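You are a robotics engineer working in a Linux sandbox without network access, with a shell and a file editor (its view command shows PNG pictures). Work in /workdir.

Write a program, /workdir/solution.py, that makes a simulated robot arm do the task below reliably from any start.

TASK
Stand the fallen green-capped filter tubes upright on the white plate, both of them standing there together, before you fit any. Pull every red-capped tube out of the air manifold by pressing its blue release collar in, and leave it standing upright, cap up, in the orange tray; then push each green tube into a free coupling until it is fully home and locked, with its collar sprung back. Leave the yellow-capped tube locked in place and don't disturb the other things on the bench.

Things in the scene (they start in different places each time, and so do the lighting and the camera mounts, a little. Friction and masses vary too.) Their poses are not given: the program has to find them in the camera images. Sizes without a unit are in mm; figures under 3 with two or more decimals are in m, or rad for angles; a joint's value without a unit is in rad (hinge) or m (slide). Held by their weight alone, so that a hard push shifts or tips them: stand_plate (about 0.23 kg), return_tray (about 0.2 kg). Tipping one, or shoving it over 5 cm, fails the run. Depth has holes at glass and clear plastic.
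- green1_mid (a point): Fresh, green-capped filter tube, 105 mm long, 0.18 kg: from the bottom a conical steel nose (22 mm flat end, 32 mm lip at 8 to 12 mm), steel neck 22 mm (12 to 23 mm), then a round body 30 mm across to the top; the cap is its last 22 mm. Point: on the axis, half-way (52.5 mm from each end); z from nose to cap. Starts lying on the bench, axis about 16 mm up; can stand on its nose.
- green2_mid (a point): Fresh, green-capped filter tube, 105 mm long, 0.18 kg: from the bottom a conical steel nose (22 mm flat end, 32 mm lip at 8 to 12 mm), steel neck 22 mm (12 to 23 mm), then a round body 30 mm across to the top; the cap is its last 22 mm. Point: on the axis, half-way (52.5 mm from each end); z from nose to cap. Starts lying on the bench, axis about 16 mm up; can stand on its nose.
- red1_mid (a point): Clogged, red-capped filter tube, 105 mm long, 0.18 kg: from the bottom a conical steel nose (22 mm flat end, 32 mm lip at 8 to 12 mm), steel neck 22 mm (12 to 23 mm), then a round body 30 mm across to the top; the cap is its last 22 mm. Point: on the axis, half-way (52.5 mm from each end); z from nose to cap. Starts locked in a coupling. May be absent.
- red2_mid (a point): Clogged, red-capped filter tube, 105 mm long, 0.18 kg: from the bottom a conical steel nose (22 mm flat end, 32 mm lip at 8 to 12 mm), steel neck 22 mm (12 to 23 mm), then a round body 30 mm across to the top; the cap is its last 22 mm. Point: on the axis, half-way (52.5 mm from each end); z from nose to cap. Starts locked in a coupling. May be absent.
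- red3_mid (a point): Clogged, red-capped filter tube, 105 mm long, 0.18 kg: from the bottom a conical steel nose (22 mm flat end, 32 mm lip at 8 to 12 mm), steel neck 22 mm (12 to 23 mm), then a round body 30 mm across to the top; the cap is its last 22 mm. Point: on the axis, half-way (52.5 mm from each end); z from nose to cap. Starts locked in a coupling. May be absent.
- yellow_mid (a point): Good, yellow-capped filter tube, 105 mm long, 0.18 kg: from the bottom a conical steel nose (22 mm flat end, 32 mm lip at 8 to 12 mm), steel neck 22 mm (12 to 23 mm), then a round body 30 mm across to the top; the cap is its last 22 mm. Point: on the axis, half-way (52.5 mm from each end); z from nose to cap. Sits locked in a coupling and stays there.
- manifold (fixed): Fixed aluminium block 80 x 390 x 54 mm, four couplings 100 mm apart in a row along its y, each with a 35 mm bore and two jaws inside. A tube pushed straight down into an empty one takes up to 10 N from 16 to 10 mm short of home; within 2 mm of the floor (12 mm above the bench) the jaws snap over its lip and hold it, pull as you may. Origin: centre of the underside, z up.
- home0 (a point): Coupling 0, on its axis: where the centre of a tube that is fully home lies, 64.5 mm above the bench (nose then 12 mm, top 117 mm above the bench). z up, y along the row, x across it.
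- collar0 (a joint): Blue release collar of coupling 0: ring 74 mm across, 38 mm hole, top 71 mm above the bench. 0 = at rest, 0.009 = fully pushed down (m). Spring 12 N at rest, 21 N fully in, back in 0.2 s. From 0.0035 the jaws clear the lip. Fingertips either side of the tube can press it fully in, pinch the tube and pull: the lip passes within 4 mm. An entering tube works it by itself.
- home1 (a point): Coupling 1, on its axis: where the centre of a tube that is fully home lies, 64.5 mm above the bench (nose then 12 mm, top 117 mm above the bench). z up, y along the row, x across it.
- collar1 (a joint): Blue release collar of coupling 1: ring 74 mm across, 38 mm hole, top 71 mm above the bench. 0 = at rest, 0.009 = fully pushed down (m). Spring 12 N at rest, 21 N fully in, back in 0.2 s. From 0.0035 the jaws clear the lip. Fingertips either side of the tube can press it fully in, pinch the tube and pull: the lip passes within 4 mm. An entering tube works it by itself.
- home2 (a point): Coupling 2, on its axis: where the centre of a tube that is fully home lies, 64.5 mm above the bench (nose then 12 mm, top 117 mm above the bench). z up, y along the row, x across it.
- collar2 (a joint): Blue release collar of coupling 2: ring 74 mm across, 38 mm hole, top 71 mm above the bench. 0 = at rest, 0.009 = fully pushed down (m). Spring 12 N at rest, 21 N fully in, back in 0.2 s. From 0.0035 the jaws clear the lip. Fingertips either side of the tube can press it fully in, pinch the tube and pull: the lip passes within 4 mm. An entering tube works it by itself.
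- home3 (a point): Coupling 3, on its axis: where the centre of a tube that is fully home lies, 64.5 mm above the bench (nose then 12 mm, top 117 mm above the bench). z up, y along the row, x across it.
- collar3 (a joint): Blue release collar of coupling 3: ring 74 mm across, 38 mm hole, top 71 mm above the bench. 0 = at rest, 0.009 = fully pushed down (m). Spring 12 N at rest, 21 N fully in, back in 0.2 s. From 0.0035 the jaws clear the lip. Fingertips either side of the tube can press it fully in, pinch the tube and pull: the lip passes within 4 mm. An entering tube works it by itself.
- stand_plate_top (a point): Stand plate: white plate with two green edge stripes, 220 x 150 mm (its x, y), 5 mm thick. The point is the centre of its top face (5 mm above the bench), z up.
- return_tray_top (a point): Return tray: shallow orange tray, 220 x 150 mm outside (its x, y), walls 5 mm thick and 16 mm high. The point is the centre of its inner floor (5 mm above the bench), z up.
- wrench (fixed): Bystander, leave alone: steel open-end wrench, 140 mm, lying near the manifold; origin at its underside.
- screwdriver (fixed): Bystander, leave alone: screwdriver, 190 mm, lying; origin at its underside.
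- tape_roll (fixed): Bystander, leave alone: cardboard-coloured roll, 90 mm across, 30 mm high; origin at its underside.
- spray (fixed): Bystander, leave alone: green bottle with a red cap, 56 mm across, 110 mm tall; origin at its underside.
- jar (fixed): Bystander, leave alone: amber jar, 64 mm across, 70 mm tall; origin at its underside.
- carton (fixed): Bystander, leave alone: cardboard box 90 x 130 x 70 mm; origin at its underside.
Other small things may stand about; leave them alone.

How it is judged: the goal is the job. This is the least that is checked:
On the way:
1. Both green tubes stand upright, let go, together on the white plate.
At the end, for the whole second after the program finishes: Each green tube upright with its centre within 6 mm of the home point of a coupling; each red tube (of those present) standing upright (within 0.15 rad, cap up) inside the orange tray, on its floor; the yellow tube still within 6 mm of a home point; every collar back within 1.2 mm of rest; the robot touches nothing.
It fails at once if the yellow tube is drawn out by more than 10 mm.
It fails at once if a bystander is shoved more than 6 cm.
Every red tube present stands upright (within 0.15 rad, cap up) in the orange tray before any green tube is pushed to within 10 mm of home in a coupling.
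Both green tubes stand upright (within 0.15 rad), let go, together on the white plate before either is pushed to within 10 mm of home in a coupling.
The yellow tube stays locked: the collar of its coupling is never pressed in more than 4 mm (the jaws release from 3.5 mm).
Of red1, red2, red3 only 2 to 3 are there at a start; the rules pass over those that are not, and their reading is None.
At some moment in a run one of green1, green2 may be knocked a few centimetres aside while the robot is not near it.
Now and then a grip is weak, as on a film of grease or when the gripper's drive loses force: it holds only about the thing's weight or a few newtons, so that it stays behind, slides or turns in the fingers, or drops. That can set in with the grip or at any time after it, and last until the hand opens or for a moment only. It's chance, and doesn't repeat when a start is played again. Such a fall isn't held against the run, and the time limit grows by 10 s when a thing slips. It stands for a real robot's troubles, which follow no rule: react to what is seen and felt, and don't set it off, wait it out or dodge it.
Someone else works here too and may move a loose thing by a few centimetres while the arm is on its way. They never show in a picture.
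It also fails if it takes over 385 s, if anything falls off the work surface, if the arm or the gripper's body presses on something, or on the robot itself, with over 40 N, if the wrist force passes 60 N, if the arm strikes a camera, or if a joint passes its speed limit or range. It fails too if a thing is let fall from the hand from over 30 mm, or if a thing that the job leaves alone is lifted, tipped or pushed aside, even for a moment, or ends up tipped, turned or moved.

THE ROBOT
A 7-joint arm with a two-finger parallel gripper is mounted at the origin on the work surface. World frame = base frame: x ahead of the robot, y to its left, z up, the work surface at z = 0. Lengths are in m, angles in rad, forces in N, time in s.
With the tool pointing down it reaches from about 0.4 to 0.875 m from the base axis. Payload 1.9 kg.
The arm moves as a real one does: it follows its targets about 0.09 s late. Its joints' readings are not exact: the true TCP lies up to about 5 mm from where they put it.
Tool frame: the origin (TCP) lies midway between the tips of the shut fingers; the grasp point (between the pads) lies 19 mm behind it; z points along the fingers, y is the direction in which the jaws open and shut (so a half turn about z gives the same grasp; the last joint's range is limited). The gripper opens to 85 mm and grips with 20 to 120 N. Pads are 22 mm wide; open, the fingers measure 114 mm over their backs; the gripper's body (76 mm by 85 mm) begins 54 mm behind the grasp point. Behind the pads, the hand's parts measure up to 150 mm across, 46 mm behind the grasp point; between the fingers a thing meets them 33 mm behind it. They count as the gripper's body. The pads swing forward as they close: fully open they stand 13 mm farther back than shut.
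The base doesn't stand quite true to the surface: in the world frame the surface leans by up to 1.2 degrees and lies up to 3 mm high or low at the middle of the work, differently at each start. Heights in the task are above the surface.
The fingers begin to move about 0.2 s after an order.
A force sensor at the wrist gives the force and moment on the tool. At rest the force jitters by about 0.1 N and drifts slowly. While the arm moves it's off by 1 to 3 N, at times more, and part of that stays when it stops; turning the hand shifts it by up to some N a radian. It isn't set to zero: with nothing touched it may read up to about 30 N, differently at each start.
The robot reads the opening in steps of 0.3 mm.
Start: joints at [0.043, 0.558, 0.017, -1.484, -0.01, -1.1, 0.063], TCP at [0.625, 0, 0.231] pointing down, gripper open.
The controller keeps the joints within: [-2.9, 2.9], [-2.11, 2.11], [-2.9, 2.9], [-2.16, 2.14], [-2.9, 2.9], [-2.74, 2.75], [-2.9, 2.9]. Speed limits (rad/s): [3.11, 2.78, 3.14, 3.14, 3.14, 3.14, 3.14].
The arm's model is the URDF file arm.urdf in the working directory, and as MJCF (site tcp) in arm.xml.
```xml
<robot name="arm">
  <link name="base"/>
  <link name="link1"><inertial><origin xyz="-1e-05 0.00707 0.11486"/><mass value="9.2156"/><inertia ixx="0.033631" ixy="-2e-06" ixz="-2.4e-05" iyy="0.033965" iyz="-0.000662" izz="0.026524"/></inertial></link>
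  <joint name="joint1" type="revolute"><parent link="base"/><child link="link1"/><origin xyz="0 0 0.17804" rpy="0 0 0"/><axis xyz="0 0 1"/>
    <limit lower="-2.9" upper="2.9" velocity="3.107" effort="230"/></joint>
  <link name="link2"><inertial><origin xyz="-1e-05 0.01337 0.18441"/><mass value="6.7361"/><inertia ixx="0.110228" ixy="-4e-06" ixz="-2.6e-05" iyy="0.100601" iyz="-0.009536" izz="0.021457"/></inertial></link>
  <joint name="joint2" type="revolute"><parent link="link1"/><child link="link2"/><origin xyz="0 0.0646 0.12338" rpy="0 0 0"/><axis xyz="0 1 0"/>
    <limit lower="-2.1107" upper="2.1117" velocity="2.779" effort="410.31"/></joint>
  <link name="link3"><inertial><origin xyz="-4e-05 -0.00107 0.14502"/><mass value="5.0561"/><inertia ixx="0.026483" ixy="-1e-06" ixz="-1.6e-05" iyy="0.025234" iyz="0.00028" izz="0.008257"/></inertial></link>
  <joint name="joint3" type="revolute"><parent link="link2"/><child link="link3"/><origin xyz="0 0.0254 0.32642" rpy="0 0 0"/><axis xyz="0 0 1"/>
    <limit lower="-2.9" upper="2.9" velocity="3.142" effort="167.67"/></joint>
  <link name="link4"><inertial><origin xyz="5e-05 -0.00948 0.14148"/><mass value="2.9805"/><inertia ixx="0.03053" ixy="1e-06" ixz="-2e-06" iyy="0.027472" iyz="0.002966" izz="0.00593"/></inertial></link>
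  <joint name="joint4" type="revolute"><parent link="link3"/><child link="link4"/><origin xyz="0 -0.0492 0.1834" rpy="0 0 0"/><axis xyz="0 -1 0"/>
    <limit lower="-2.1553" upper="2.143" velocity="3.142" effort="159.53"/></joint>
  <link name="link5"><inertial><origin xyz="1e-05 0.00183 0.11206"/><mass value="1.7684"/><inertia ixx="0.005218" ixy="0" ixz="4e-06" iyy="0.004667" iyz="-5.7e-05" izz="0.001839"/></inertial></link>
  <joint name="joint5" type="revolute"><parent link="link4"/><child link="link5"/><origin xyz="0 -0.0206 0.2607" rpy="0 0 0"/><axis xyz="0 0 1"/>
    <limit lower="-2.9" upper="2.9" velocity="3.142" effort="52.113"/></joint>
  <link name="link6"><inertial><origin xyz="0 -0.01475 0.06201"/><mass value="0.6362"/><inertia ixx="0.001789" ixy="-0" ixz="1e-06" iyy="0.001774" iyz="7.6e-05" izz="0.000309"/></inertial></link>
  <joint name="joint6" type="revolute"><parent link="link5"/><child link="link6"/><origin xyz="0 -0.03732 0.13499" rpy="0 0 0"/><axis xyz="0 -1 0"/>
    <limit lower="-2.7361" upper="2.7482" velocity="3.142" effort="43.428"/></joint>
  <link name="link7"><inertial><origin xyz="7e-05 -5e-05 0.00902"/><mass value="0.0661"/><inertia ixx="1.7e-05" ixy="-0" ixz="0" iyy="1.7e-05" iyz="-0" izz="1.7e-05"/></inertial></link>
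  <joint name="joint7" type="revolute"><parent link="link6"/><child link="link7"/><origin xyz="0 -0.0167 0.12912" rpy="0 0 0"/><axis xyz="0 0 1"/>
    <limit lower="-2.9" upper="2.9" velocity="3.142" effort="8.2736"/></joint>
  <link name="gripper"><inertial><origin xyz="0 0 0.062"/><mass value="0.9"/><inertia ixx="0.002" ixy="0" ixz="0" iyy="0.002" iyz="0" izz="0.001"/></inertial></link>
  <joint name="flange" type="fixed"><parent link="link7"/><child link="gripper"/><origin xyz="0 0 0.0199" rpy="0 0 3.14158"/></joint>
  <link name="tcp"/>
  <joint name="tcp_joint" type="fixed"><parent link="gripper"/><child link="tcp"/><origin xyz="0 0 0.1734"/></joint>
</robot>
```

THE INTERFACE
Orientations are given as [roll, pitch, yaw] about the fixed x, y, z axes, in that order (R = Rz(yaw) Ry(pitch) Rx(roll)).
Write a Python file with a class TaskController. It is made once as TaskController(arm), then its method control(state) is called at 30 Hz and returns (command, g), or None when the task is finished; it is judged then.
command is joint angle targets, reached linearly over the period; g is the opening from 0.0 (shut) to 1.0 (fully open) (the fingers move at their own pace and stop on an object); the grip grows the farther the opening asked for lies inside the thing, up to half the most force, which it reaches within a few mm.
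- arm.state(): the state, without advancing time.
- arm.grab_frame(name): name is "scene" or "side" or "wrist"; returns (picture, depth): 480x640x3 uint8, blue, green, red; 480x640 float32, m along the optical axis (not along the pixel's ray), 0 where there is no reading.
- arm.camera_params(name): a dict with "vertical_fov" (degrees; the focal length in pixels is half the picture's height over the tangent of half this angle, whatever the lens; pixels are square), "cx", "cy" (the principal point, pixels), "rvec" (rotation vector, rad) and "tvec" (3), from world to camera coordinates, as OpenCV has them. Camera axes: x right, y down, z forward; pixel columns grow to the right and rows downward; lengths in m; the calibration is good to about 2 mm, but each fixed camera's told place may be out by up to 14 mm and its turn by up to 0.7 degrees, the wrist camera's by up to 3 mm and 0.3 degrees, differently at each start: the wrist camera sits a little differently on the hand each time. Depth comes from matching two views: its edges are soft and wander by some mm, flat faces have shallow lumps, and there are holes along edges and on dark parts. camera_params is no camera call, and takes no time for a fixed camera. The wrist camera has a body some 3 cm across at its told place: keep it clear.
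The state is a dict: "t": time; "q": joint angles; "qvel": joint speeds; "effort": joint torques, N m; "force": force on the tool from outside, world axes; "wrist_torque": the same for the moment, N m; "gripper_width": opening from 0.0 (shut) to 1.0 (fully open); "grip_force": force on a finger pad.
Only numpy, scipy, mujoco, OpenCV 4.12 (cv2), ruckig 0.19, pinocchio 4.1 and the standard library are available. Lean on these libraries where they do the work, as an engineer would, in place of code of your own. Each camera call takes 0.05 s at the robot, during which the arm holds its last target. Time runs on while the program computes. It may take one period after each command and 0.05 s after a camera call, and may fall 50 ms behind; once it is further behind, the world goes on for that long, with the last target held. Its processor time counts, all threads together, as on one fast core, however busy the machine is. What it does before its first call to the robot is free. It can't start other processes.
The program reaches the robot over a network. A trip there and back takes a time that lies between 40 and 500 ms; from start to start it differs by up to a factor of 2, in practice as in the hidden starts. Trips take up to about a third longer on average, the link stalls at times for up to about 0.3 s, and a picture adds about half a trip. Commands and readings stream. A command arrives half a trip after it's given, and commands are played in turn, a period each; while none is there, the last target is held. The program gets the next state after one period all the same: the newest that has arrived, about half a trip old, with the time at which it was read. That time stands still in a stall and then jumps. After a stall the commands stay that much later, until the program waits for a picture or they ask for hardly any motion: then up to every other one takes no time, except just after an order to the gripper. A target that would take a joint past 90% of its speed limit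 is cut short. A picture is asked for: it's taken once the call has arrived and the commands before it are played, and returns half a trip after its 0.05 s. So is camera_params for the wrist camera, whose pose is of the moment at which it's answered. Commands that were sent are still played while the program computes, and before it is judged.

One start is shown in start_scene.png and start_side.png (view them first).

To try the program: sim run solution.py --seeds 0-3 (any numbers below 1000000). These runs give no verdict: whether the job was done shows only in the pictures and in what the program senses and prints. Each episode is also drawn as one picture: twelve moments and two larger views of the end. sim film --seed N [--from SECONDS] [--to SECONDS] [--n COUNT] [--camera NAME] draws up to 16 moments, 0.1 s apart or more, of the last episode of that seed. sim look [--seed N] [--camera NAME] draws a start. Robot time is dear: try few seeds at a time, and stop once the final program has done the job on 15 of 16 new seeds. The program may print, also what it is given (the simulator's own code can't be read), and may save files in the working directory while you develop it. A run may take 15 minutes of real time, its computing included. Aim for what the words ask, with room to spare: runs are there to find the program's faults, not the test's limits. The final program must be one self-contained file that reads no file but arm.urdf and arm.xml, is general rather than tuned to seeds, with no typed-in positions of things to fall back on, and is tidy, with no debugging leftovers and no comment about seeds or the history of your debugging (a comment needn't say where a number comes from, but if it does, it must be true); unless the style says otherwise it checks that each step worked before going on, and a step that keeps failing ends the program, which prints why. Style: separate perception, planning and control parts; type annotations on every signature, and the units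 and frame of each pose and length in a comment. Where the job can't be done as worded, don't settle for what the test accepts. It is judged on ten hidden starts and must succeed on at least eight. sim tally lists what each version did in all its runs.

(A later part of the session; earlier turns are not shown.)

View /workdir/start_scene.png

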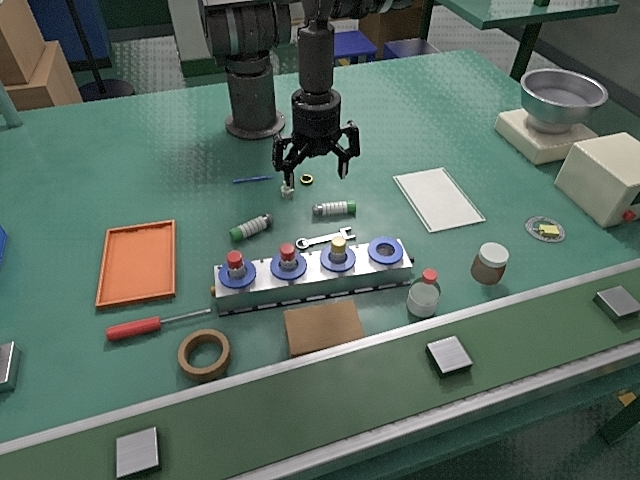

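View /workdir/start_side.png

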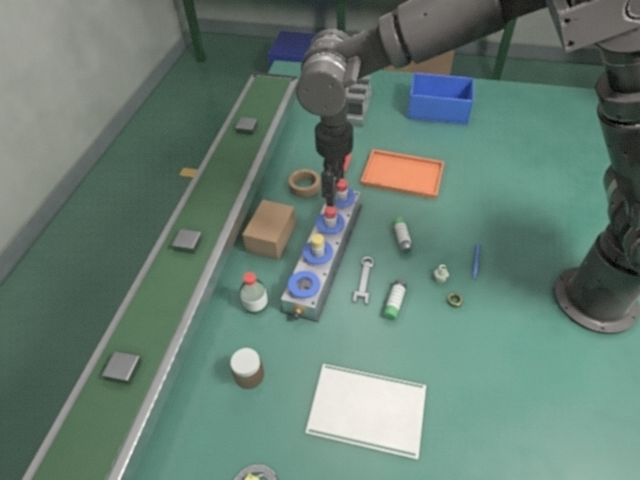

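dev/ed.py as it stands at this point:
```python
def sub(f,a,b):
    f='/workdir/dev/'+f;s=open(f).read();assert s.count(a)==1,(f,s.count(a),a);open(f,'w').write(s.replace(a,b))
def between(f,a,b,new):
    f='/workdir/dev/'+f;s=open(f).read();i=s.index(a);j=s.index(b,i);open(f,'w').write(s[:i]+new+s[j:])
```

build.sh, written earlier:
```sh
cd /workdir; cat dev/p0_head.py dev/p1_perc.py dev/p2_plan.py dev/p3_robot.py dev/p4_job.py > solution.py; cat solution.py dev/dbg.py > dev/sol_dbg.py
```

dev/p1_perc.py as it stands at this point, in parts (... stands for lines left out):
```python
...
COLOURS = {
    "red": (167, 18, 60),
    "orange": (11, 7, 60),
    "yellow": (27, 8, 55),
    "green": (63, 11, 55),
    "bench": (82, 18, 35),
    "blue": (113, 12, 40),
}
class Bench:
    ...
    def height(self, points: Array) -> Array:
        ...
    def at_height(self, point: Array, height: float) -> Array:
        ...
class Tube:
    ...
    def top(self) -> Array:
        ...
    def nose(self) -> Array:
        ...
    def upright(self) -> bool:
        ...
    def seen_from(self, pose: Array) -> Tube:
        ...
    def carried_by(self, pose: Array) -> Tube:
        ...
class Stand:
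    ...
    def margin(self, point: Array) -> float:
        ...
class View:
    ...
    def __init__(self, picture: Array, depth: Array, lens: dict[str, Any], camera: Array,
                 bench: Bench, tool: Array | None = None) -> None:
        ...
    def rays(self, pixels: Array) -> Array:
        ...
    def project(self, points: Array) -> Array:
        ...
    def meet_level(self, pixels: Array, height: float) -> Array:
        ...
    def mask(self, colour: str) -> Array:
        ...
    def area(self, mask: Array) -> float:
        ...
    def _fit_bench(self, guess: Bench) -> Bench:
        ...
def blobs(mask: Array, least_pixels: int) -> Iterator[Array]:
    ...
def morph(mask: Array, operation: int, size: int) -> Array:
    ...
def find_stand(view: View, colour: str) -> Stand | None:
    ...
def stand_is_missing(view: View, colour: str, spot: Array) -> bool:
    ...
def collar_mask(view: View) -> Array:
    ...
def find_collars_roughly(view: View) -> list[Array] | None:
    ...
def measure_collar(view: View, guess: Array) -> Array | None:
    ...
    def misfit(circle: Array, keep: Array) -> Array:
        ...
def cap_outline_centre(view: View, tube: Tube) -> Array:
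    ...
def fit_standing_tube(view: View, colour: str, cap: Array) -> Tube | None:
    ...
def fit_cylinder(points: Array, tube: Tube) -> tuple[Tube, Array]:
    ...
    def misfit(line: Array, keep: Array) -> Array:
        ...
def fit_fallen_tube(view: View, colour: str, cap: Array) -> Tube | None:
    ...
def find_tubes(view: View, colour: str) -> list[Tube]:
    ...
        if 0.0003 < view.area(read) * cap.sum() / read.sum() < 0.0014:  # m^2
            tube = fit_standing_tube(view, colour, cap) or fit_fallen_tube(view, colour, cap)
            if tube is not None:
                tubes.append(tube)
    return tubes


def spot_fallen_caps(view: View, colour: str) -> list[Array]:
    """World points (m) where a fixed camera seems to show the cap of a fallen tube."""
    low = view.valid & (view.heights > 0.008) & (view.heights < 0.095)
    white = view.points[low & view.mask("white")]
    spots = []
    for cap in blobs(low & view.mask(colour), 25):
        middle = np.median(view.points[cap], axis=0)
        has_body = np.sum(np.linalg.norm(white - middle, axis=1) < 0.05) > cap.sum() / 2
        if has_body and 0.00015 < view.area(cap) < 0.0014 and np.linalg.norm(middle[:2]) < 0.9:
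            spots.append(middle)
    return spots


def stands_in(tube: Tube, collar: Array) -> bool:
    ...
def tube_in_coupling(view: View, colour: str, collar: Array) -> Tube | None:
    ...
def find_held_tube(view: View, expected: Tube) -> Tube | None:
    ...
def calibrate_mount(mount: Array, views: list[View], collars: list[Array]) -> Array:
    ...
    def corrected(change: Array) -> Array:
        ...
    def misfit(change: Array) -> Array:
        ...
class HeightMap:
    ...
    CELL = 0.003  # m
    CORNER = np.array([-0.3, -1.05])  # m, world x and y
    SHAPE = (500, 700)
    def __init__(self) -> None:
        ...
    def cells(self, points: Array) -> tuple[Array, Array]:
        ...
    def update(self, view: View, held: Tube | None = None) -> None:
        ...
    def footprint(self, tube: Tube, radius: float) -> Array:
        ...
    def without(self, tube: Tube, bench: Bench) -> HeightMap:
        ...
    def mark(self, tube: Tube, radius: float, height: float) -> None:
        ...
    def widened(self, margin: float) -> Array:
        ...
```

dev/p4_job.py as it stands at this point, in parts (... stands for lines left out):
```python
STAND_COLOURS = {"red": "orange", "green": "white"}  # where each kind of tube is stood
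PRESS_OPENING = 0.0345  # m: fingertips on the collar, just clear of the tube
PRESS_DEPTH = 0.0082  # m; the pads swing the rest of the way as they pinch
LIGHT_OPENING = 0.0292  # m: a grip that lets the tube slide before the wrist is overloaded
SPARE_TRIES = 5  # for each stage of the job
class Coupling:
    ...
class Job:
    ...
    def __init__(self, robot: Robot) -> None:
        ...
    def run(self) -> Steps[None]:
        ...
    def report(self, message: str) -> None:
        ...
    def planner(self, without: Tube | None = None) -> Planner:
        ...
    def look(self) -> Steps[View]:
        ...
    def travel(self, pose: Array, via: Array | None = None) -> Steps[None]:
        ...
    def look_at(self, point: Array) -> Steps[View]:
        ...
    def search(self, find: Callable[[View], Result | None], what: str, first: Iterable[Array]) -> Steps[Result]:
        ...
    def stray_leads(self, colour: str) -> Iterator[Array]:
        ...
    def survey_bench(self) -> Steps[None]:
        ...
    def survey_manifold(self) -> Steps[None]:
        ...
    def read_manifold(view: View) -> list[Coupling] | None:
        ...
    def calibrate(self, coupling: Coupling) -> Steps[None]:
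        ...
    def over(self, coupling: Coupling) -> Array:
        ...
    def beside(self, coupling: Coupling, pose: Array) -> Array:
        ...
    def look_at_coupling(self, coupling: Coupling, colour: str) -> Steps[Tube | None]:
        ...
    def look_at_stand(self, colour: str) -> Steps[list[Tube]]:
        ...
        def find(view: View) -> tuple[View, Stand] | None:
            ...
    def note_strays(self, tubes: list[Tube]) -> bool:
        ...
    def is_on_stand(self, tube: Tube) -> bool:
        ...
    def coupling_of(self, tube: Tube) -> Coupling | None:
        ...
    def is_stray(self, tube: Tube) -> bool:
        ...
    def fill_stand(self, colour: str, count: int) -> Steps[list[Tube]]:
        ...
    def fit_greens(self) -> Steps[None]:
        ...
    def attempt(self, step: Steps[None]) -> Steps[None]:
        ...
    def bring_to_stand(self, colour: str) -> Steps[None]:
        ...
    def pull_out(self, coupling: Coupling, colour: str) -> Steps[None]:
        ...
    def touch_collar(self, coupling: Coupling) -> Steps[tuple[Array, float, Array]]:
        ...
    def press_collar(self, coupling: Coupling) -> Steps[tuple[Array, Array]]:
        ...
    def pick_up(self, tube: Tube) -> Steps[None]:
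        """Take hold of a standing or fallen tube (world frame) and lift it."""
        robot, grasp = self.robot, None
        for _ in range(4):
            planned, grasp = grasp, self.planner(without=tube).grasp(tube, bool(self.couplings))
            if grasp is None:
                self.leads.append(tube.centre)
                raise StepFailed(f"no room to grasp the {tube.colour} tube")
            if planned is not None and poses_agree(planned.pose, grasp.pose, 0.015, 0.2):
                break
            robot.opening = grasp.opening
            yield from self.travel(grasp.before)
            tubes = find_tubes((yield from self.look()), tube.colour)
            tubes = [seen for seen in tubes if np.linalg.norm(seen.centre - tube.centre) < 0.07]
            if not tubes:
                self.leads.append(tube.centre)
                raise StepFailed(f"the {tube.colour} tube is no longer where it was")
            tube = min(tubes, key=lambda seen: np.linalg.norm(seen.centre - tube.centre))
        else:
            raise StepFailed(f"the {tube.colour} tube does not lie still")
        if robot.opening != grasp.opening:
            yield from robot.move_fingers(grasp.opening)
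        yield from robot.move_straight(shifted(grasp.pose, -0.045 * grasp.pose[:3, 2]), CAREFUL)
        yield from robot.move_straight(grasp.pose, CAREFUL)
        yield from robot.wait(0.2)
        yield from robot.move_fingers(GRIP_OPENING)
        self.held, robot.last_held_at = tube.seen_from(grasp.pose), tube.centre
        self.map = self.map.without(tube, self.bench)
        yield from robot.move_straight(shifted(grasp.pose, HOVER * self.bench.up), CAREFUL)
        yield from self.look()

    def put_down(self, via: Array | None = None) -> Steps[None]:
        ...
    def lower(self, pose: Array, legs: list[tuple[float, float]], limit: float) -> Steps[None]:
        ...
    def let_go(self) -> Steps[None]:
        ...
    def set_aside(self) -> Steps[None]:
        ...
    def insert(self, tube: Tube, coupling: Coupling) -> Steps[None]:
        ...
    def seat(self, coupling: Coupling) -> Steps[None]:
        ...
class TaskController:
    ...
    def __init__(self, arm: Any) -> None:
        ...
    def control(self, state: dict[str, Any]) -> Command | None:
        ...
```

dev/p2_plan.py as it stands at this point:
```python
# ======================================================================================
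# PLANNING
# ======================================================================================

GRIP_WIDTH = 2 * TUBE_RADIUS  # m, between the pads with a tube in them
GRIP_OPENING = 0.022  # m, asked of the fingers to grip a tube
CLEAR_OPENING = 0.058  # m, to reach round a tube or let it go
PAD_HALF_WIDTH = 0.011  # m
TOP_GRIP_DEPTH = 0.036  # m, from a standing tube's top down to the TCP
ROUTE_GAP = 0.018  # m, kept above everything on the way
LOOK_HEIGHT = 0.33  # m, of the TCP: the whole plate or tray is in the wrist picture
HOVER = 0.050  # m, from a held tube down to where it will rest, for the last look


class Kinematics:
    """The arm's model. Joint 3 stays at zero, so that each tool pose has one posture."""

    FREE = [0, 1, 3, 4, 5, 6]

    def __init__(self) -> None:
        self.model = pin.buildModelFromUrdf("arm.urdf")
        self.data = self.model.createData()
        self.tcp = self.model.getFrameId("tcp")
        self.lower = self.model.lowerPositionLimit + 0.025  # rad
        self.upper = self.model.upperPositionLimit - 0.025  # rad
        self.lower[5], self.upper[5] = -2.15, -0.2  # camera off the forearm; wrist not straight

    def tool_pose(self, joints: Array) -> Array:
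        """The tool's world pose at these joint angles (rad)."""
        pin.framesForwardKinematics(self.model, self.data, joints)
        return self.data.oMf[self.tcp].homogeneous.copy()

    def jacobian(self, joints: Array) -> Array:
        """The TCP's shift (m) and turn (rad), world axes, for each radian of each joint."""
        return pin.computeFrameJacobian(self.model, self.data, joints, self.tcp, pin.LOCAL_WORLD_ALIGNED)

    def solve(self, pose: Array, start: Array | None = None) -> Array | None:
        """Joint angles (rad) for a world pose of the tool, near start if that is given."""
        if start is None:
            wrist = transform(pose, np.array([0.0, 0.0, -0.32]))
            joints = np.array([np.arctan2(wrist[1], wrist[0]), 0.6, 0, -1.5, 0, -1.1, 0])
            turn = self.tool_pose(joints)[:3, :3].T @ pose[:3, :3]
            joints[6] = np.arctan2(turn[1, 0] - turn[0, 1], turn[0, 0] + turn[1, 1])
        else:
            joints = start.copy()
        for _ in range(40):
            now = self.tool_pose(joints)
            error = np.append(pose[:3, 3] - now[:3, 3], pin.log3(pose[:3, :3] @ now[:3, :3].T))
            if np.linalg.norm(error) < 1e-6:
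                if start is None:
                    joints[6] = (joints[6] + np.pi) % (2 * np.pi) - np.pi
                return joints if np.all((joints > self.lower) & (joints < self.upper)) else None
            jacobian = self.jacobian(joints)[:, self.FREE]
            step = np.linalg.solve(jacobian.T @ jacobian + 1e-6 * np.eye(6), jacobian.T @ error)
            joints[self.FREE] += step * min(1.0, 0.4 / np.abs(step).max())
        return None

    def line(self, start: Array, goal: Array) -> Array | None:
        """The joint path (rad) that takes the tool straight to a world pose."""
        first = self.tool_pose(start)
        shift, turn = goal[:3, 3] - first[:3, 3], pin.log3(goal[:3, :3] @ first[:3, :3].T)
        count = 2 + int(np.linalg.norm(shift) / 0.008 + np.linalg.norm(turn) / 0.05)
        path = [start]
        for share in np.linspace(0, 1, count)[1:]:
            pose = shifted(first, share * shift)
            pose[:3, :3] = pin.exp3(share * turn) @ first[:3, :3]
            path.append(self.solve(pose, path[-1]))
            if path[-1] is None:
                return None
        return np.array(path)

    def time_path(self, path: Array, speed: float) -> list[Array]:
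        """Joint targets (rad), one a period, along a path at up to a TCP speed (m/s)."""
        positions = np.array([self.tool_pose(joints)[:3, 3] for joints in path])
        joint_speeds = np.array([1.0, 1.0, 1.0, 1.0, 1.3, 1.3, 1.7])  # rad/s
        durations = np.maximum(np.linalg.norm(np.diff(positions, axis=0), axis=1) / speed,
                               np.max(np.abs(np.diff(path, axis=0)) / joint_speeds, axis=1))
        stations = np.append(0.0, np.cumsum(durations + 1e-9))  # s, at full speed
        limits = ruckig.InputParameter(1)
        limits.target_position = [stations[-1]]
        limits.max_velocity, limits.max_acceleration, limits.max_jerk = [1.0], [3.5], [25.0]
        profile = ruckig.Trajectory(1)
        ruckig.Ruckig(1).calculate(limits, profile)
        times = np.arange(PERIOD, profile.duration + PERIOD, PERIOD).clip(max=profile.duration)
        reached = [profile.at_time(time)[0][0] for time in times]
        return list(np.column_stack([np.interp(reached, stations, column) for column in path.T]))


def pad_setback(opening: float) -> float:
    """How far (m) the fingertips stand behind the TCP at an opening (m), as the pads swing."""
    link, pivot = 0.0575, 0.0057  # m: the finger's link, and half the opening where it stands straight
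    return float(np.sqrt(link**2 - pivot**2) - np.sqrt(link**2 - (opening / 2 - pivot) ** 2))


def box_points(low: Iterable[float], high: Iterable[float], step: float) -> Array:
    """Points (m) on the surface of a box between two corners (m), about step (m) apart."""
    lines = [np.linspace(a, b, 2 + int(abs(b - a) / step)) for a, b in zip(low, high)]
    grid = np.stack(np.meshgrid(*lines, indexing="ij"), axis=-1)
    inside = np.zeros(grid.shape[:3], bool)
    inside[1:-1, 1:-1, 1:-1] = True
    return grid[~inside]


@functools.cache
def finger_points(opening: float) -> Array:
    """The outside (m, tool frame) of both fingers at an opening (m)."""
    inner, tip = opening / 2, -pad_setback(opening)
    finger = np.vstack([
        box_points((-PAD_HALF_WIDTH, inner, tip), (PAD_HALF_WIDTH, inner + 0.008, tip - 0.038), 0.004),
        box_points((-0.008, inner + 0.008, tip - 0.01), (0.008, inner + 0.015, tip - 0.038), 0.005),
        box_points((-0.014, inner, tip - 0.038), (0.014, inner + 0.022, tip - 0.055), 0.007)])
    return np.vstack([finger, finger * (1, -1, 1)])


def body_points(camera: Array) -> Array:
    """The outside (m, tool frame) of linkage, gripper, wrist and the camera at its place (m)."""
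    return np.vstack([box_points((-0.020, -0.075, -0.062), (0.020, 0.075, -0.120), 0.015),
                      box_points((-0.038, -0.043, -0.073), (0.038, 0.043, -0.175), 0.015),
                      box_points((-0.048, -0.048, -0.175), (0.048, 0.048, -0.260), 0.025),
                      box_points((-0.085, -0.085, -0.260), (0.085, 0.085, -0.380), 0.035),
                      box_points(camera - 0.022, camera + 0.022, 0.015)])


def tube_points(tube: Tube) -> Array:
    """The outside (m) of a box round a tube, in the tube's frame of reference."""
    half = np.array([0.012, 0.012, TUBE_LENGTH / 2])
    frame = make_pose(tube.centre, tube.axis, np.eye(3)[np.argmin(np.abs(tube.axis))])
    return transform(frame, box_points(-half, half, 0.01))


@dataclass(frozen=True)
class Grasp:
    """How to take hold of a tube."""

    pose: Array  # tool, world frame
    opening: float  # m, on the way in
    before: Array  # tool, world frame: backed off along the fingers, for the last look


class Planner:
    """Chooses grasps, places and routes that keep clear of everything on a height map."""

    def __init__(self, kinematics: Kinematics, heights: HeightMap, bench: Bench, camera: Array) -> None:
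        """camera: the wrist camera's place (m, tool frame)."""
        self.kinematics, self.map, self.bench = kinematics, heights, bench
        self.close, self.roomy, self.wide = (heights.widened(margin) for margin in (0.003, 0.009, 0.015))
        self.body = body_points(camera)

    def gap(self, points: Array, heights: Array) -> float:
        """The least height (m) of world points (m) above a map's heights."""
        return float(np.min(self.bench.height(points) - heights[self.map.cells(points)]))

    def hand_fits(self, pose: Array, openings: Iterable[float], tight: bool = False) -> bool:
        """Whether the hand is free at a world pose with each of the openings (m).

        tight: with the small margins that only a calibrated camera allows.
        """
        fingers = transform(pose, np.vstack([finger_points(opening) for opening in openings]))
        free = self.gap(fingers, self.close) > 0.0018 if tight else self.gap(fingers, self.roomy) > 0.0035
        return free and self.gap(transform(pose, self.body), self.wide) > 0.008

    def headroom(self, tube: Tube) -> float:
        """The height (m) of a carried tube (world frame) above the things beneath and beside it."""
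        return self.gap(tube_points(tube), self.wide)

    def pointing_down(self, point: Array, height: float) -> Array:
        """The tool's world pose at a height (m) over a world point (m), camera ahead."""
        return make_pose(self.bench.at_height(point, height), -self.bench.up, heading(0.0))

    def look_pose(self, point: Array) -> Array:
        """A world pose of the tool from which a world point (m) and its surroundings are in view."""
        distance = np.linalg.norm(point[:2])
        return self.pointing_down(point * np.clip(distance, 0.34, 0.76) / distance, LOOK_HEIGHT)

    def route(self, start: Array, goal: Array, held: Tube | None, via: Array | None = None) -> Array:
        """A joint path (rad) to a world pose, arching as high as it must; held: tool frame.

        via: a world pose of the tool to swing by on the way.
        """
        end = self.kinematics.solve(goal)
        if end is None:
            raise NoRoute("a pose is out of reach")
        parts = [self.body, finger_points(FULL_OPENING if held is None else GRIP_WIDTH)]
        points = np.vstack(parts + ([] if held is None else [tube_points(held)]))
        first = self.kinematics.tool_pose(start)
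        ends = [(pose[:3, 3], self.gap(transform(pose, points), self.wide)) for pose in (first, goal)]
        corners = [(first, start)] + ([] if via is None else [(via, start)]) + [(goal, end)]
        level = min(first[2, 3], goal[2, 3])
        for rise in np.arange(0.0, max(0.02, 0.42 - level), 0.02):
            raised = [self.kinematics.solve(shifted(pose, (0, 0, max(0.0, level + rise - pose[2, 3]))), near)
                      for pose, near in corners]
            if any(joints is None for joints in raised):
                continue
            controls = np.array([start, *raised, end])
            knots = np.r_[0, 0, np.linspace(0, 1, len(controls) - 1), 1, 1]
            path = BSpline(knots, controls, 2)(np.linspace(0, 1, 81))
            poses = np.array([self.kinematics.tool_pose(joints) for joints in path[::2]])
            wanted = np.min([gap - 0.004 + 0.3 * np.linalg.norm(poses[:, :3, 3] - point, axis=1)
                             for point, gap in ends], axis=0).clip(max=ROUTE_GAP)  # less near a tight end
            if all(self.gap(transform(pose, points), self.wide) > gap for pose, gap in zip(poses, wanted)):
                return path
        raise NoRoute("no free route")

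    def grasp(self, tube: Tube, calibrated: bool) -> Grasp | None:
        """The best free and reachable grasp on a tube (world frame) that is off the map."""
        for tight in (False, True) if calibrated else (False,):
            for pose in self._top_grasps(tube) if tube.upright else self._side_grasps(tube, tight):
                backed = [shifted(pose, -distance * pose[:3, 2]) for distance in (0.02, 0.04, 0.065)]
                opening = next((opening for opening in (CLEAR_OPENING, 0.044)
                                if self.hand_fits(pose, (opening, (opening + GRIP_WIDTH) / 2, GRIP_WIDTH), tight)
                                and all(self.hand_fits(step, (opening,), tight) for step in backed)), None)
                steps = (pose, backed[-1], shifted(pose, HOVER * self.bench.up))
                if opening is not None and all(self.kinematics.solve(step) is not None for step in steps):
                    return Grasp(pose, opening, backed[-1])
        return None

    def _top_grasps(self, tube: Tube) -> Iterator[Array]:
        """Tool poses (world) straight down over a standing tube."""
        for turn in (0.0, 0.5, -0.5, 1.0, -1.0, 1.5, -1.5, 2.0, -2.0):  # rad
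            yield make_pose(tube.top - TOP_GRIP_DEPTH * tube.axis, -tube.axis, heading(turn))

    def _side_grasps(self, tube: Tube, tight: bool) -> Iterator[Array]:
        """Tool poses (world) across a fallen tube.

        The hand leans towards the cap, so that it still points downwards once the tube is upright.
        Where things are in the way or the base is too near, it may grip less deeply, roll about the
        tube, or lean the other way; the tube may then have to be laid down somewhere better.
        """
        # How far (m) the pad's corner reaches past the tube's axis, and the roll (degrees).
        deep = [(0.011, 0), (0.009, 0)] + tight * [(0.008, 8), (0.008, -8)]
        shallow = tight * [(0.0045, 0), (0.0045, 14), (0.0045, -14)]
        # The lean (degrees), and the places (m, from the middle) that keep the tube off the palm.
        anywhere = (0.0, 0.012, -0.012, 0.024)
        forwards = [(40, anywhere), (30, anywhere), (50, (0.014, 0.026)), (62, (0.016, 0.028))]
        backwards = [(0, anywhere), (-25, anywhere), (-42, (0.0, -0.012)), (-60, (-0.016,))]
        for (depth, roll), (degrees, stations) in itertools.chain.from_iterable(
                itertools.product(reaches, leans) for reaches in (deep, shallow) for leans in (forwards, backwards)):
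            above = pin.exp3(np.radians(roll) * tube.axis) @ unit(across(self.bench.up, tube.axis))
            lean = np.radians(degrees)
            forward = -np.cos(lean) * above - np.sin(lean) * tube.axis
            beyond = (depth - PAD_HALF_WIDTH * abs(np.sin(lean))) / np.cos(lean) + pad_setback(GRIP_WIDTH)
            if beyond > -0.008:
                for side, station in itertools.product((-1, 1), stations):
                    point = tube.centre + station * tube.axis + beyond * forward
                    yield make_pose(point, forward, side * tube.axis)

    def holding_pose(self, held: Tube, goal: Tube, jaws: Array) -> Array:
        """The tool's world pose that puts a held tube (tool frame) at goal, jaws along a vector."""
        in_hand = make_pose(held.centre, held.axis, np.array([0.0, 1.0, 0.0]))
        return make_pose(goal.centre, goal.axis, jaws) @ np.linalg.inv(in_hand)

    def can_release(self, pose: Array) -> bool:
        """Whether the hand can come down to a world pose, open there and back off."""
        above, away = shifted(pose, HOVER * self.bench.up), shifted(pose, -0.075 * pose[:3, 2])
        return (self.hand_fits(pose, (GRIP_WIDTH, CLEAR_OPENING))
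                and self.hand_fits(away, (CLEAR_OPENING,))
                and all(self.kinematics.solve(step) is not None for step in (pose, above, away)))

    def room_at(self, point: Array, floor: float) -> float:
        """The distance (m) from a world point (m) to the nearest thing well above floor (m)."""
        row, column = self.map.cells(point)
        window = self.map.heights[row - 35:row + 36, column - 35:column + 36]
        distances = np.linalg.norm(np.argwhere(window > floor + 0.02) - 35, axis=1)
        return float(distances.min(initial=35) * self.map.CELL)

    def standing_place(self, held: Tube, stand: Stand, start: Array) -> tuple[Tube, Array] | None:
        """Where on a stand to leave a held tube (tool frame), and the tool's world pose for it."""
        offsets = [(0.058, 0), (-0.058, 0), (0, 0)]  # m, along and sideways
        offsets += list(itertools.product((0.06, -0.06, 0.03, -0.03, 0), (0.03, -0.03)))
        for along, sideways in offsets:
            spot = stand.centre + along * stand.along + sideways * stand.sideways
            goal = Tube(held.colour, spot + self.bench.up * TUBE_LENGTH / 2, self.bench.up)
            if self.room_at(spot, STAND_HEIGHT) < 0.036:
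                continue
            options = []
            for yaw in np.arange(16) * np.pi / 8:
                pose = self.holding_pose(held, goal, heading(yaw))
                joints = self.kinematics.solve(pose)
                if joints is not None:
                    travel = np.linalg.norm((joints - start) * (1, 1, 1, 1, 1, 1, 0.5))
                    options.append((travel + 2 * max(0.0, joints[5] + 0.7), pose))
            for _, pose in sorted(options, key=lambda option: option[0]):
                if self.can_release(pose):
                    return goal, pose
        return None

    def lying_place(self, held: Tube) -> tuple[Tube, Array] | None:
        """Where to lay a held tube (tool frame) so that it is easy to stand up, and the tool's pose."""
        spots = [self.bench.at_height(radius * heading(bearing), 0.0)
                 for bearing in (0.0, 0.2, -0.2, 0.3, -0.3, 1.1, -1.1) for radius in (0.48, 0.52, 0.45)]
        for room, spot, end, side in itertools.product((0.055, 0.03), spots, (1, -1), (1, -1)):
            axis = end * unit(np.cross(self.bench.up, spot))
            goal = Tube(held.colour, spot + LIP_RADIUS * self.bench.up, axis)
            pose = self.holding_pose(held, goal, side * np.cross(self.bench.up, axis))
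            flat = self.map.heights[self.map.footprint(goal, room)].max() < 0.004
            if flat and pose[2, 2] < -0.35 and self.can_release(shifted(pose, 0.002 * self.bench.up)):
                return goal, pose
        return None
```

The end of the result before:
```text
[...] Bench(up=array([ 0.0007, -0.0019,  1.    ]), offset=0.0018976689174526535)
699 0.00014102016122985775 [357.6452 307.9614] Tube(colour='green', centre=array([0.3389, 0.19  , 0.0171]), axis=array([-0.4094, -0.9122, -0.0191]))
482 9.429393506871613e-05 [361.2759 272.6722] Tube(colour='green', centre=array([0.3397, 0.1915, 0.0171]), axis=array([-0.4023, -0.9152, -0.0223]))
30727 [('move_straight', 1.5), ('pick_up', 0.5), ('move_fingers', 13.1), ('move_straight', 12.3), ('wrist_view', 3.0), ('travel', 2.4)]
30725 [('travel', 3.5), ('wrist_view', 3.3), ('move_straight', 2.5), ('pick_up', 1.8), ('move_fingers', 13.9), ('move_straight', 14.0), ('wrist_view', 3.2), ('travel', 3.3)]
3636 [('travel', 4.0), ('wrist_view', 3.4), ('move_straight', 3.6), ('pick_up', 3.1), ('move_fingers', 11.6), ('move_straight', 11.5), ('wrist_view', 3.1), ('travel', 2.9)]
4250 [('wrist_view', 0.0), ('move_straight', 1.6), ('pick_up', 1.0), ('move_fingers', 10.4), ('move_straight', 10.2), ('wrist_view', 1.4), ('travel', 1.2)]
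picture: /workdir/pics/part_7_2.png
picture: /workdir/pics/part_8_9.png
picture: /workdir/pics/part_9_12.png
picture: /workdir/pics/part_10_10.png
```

```bash
cd /workdir; python3 - <<'E'
import sys;sys.path.insert(0,'dev')
from ed import *
H='p0_head.py';P='p1_perc.py';L='p2_plan.py';J='p4_job.py'
sub(P,'def spot_fallen_caps(','''def find_tube_again(view: View, known: Tube) -> Tube | None:
    """A known tube (world frame) in a closer picture: by its cap, or else by its body if unmoved."""
    tube = min(find_tubes(view, known.colour), default=None,
               key=lambda seen: np.linalg.norm(seen.centre - known.centre))
    if tube is not None and np.linalg.norm(tube.centre - known.centre) < 0.07:
        return tube
    offsets = view.points[view.smooth & (view.heights > 0.012)] - known.centre
    near = offsets[(np.linalg.norm(across(offsets, known.axis), axis=1) < TUBE_RADIUS + 0.008)
                   & (np.abs(offsets @ known.axis) < BODY_LENGTH - TUBE_LENGTH / 2)]
    if known.upright or len(near) < 1000:
        return None
    points = near[::len(near) // 1000] + known.centre
    tube, keep = fit_cylinder(points, known)
    return tube if keep.mean() > 0.6 and np.ptp(points[keep] @ tube.axis) > 0.045 else None


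def spot_fallen_caps(''')
between(J,'            tubes = find_tubes((yield from self.look()), tube.colour)','        else:\n            raise StepFailed(f"the {tube.colour} tube does not lie','''            seen = find_tube_again((yield from self.look()), tube)
            if seen is None:
                self.leads.append(tube.centre)
                raise StepFailed(f"the {tube.colour} tube is no longer where it was")
            tube = seen
''')
sub(L,'''                for side, station in itertools.product((-1, 1), stations):
''','''                camera_sides = (-1, 1) if degrees >= 0 else (1, -1)  # on top of the hand first
                for side, station in itertools.product(camera_sides, stations):
''')
E
sh dev/build.sh; python3 -c "
from dev.tools import *
for k,t,c,a in(('30724',72,[0.117,0.271,0.025],[-.25,-.97,0]),('30728',91.7,[.348,.201,.016],[-.45,-.89,.01])):
    v=load(views(glob.glob('data/r*_'+k)[0],t-.1,t+.1)[0]);print(find_tube_again(v,Tube('green',np.array(c),unit(np.array(a)))))
I=[cv2.imread(f'pics/part_{n}.png') for n in('7_2','8_9','9_12','10_10')];print(I[0].shape)
w=I[0].shape[1]//2
cv2.imwrite('m.png',np.vstack([np.hstack([cv2.resize(i[130:360,x+200:x+540],None,fx=2,fy=2) for x in(0,w)]) for i in I]))
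"
```

View /workdir/m.png

```text
Tube(colour='green', centre=array([0.1155, 0.2714, 0.0249]), axis=array([-0.2218, -0.975 , -0.0108]))
Tube(colour='green', centre=array([0.3446, 0.2028, 0.0174]), axis=array([-0.4042, -0.9145, -0.019 ]))
(450, 1200, 3)
```

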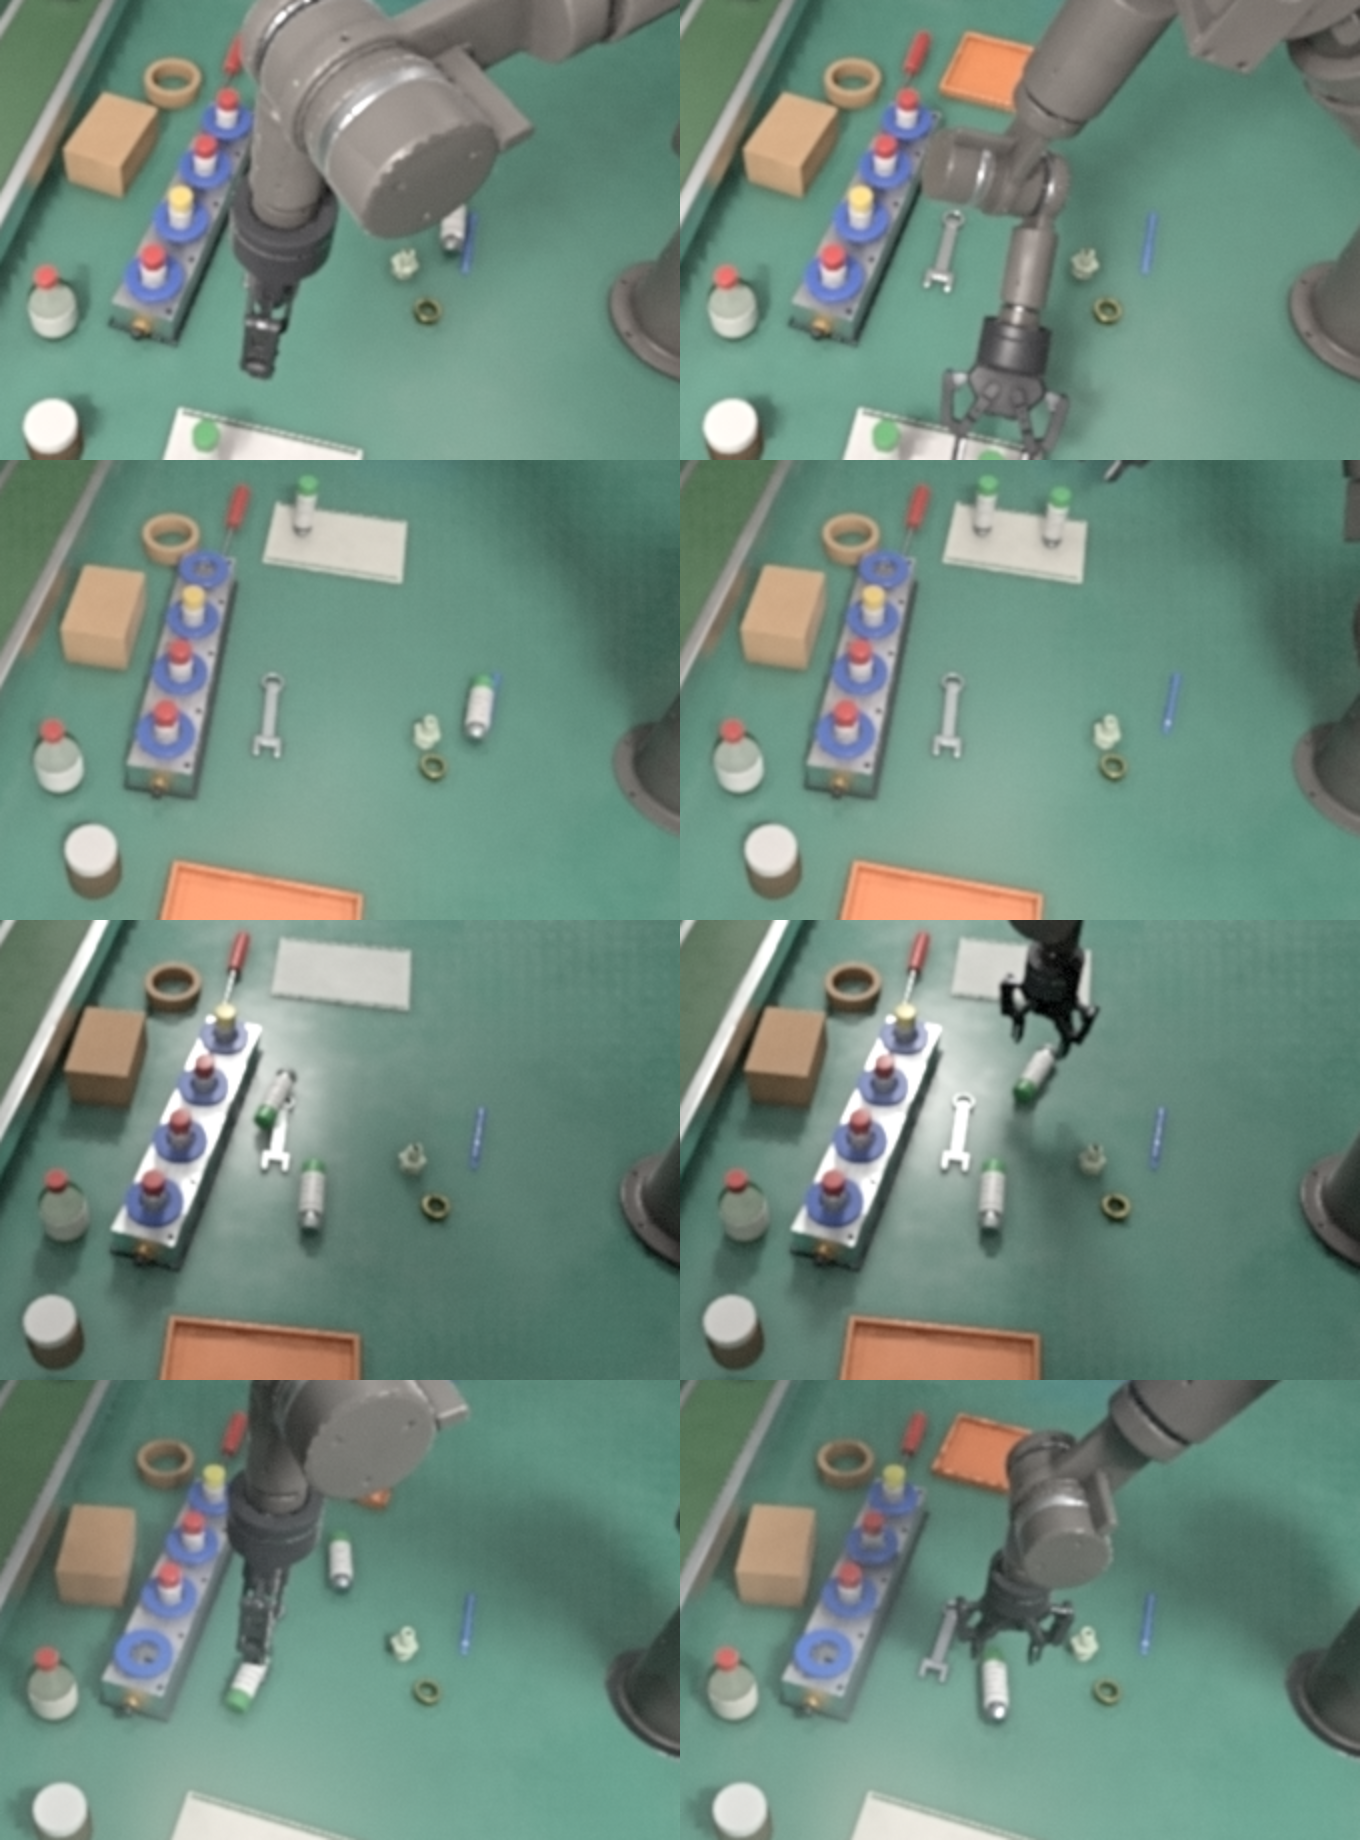

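```bash
cd /workdir; cat > dev/inject.py <<'E'

_PLANS=[
 # (tag part, held colour, nth time, delay, duration, opening)
 [('put_down/travel','red',1,0.9,0.6,.0303),('insert/lower/push','green',1,2.5,99,.02982)],
 [('pull_out/push',None,1,2.5,99,.02988),('put_down/travel','red',2,1.8,0.6,.0303)],
 [('put_down/travel','green',1,1.3,0.07,.0301),('insert/travel','green',1,1.4,0.6,.0303)],
 [('put_down/travel','green',1,1.2,0.6,.0303),('put_down/travel','red',1,0.2,0.07,.0301),('put_down/lower/push','red',2,0.0,99,.0300)],
 [('put_down/travel','red',1,0.1,0.6,.0303),('insert/travel','green',1,0.8,0.07,.0301)],
 [('put_down/travel','red',2,2.1,0.6,.0303),('insert/lower/move_straight','green',2,0.0,0.6,.0303)],
 [('put_down/travel','red',1,0.5,0.6,.0303),('insert/travel','green',2,0.5,0.6,.0303)],
 [('put_down/travel','red',1,1.3,0.6,.0303),('put_down/lower/move_straight','green',1,0.0,0.6,.0303)],
]
_Dbg=TaskController
class TaskController(_Dbg):
    def __init__(s,arm):
        super().__init__(arm)
        k=0
        while True:
            try:_os.mkdir(f'data/plan{k}');break
            except FileExistsError:k+=1
        s.plan=[dict(p=p,n=0,on=False,t=None) for p in _PLANS[k%len(_PLANS)]];print('PLAN',k);s.k=0
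    def control(s,st):
        c=super().control(st);s.k+=1
        if c is None:return c
        h=s.job().held
        for e in s.plan:
            tag,col,n,delay,dur,op=e['p'];on=tag in s.tag and (h and h.colour)==col
            if on and not e['on']:
                e['n']+=1
                if e['n']==n:e['t']=s.k/30+delay;print(f"      {st['t']+delay:.1f} INJECT",e['p'])
            e['on']=on
            if e['t'] is not None and e['t']<=s.k/30<e['t']+dur:
                if s.robot.opening>.031:e['t']=None
                else:c=(c[0],op/.085)
        return c
E
cat dev/sol_dbg.py dev/inject.py > dev/sol_inj.py; rm -rf data/r2251* data/plan*; sim run dev/sol_inj.py --seeds 14-17 | grep -v "delay\|drawn"
```

```text
seed 14: ran (227.96 s, 4.91 s of it while the program computed)
  peaks (forces smoothed over 0.04 s; joint_speed as a share of its limit): {'wrist_N': 31.21, 'joint_speed': 0.53}; upsets: ['green2 knocked at 46.0 s']
  printed:
    DIR data/r225966499_14353
    PLAN 2
      3.6 s  0 of 2 green tubes on their stand
          13.9 INJECT ('put_down/travel', 'green', 1, 1.3, 0.07, 0.0301)
          20.4 contact at -0.5 grip 15
     24.2 s  1 of 2 green tubes on their stand
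          40.5 contact at 2.0 grip 15
     44.1 s  2 of 2 green tubes on their stand
     46.2 s  the couplings hold [None, 'red', 'red', 'yellow']
     61.0 s  0 of 2 red tubes on their stand
          83.8 contact at 0.6 grip 23
     87.2 s  1 of 2 red tubes on their stand
          109.6 contact at 0.6 grip 23
    113.1 s  2 of 2 red tubes on their stand
    116.0 s  1 of 2 green tubes on their stand
    123.8 s  trouble: no place for the green tube
    133.0 s  1 of 2 green tubes on their stand
          150.9 contact at 0.6 grip 15
    155.3 s  1 of 2 green tubes on their stand
          172.0 contact at 4.5 grip 15
    175.7 s  2 of 2 green tubes on their stand
          184.7 INJECT ('insert/travel', 'green', 1, 1.4, 0.6, 0.0303)
    186.0 s  trouble: the held tube cannot be made out
    194.4 s  green tube 6.5 mm short of home, collar 2.3 mm in
          199.7 contact at 5.6 grip 11
    201.6 s  green tube 0.6 mm short of home, collar -0.1 mm in
    203.5 s  1 of 1 green tubes on their stand
          221.4 contact at 57.2 grip 23
    224.1 s  green tube 0.5 mm short of home, collar -0.2 mm in
    226.5 s  2 of 2 red tubes on their stand
    226.5 s  done: red tubes in the tray, green tubes locked
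seed 15: ran (196.22 s, 4.78 s of it while the program computed)
  peaks (forces smoothed over 0.04 s; joint_speed as a share of its limit): {'wrist_N': 24.16, 'joint_speed': 0.53}; upsets: ['green2 knocked at 33.0 s']
  printed:
    DIR data/r225966500_14351
    PLAN 0
      3.4 s  0 of 2 green tubes on their stand
          18.0 contact at 0.8 grip 14
     21.8 s  1 of 2 green tubes on their stand
          40.2 contact at 5.7 grip 13
     43.8 s  1 of 2 green tubes on their stand
          61.7 contact at 0.9 grip 15
     66.0 s  1 of 2 green tubes on their stand
          82.4 contact at 7.4 grip 14
     86.3 s  2 of 2 green tubes on their stand
     88.4 s  the couplings hold ['red', 'red', 'red', 'yellow']
    103.8 s  0 of 3 red tubes on their stand
          119.3 INJECT ('put_down/travel', 'red', 1, 0.9, 0.6, 0.0303)
    122.2 s  trouble: the red tube slipped out of the hand
    123.8 s  0 of 3 red tubes on their stand
          146.1 contact at 1.6 grip 24
    149.5 s  1 of 3 red tubes on their stand
          172.0 contact at -0.3 grip 24
    175.4 s  2 of 3 red tubes on their stand
    177.5 s  trouble: no room to grasp the red tube
    179.3 s  2 of 3 red tubes on their stand
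    181.3 s  trouble: no room to grasp the red tube
    183.2 s  2 of 3 red tubes on their stand
    185.2 s  trouble: no room to grasp the red tube
    187.0 s  2 of 3 red tubes on their stand
    189.1 s  trouble: no room to grasp the red tube
    190.9 s  2 of 3 red tubes on their stand
    193.0 s  trouble: no room to grasp the red tube
    194.8 s  2 of 3 red tubes on their stand
    194.8 s  giving up: the red tubes keep failing to stand
seed 16: ran (154.67 s, 3.36 s of it while the program computed)
  peaks (forces smoothed over 0.04 s; joint_speed as a share of its limit): {'wrist_N': 27.62, 'joint_speed': 0.53}; upsets: ['green1 was moved 20 mm at 5.0 s']
  printed:
    DIR data/r225966541_14356
    PLAN 1
      3.3 s  0 of 2 green tubes on their stand
          17.8 contact at 2.6 grip 15
     21.5 s  1 of 2 green tubes on their stand
          39.7 contact at 5.4 grip 14
     43.2 s  2 of 2 green tubes on their stand
     45.2 s  the couplings hold ['yellow', 'red', None, 'red']
     60.1 s  0 of 2 red tubes on their stand
          81.8 contact at 2.3 grip 23
     85.2 s  1 of 2 red tubes on their stand
          101.5 INJECT ('put_down/travel', 'red', 2, 1.8, 0.6, 0.0303)
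          104.0 contact at -32.1 grip 15
    107.3 s  2 of 2 red tubes on their stand
    110.3 s  2 of 2 green tubes on their stand
          126.8 contact at 55.5 grip 23
    129.4 s  green tube -0.3 mm short of home, collar 0.2 mm in
    131.6 s  1 of 1 green tubes on their stand
          148.4 contact at 54.4 grip 23
    151.1 s  green tube -0.3 mm short of home, collar 0.4 mm in
    153.2 s  2 of 2 red tubes on their stand
    153.2 s  done: red tubes in the tray, green tubes locked
seed 17: ran (237.54 s, 5.14 s of it while the program computed)
  peaks (forces smoothed over 0.04 s; joint_speed as a share of its limit): {'wrist_N': 27.45, 'joint_speed': 0.53}; upsets: ['green2 knocked at 38.8 s']
  printed:
    DIR data/r225966596_14357
    PLAN 3
      3.4 s  0 of 2 green tubes on their stand
          14.0 INJECT ('put_down/travel', 'green', 1, 1.2, 0.6, 0.0303)
          20.8 contact at 2.5 grip 11
     24.5 s  1 of 2 green tubes on their stand
          38.2 contact at 1.1 grip 14
     42.0 s  0 of 2 green tubes on their stand
          56.4 contact at 1.5 grip 13
     60.1 s  1 of 2 green tubes on their stand
          74.0 contact at 0.3 grip 14
     78.2 s  1 of 2 green tubes on their stand
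          93.8 contact at 4.0 grip 13
     97.7 s  2 of 2 green tubes on their stand
     99.8 s  the couplings hold ['yellow', 'red', 'red', 'red']
    114.5 s  0 of 3 red tubes on their stand
          128.9 INJECT ('put_down/travel', 'red', 1, 0.2, 0.07, 0.0301)
          135.6 contact at -0.6 grip 23
    139.0 s  1 of 3 red tubes on their stand
          160.3 contact at -3.2 grip 23
    163.7 s  2 of 3 red tubes on their stand
          186.1 contact at -3.1 grip 23
    189.4 s  3 of 3 red tubes on their stand
    192.4 s  2 of 2 green tubes on their stand
          209.3 contact at 58.4 grip 23
    211.9 s  green tube 0.0 mm short of home, collar 0.0 mm in
    213.9 s  1 of 1 green tubes on their stand
          231.1 contact at 56.7 grip 23
    233.8 s  green tube -0.2 mm short of home, collar 0.2 mm in
    236.1 s  3 of 3 red tubes on their stand
    236.1 s  done: red tubes in the tray, green tubes locked
4 run
```

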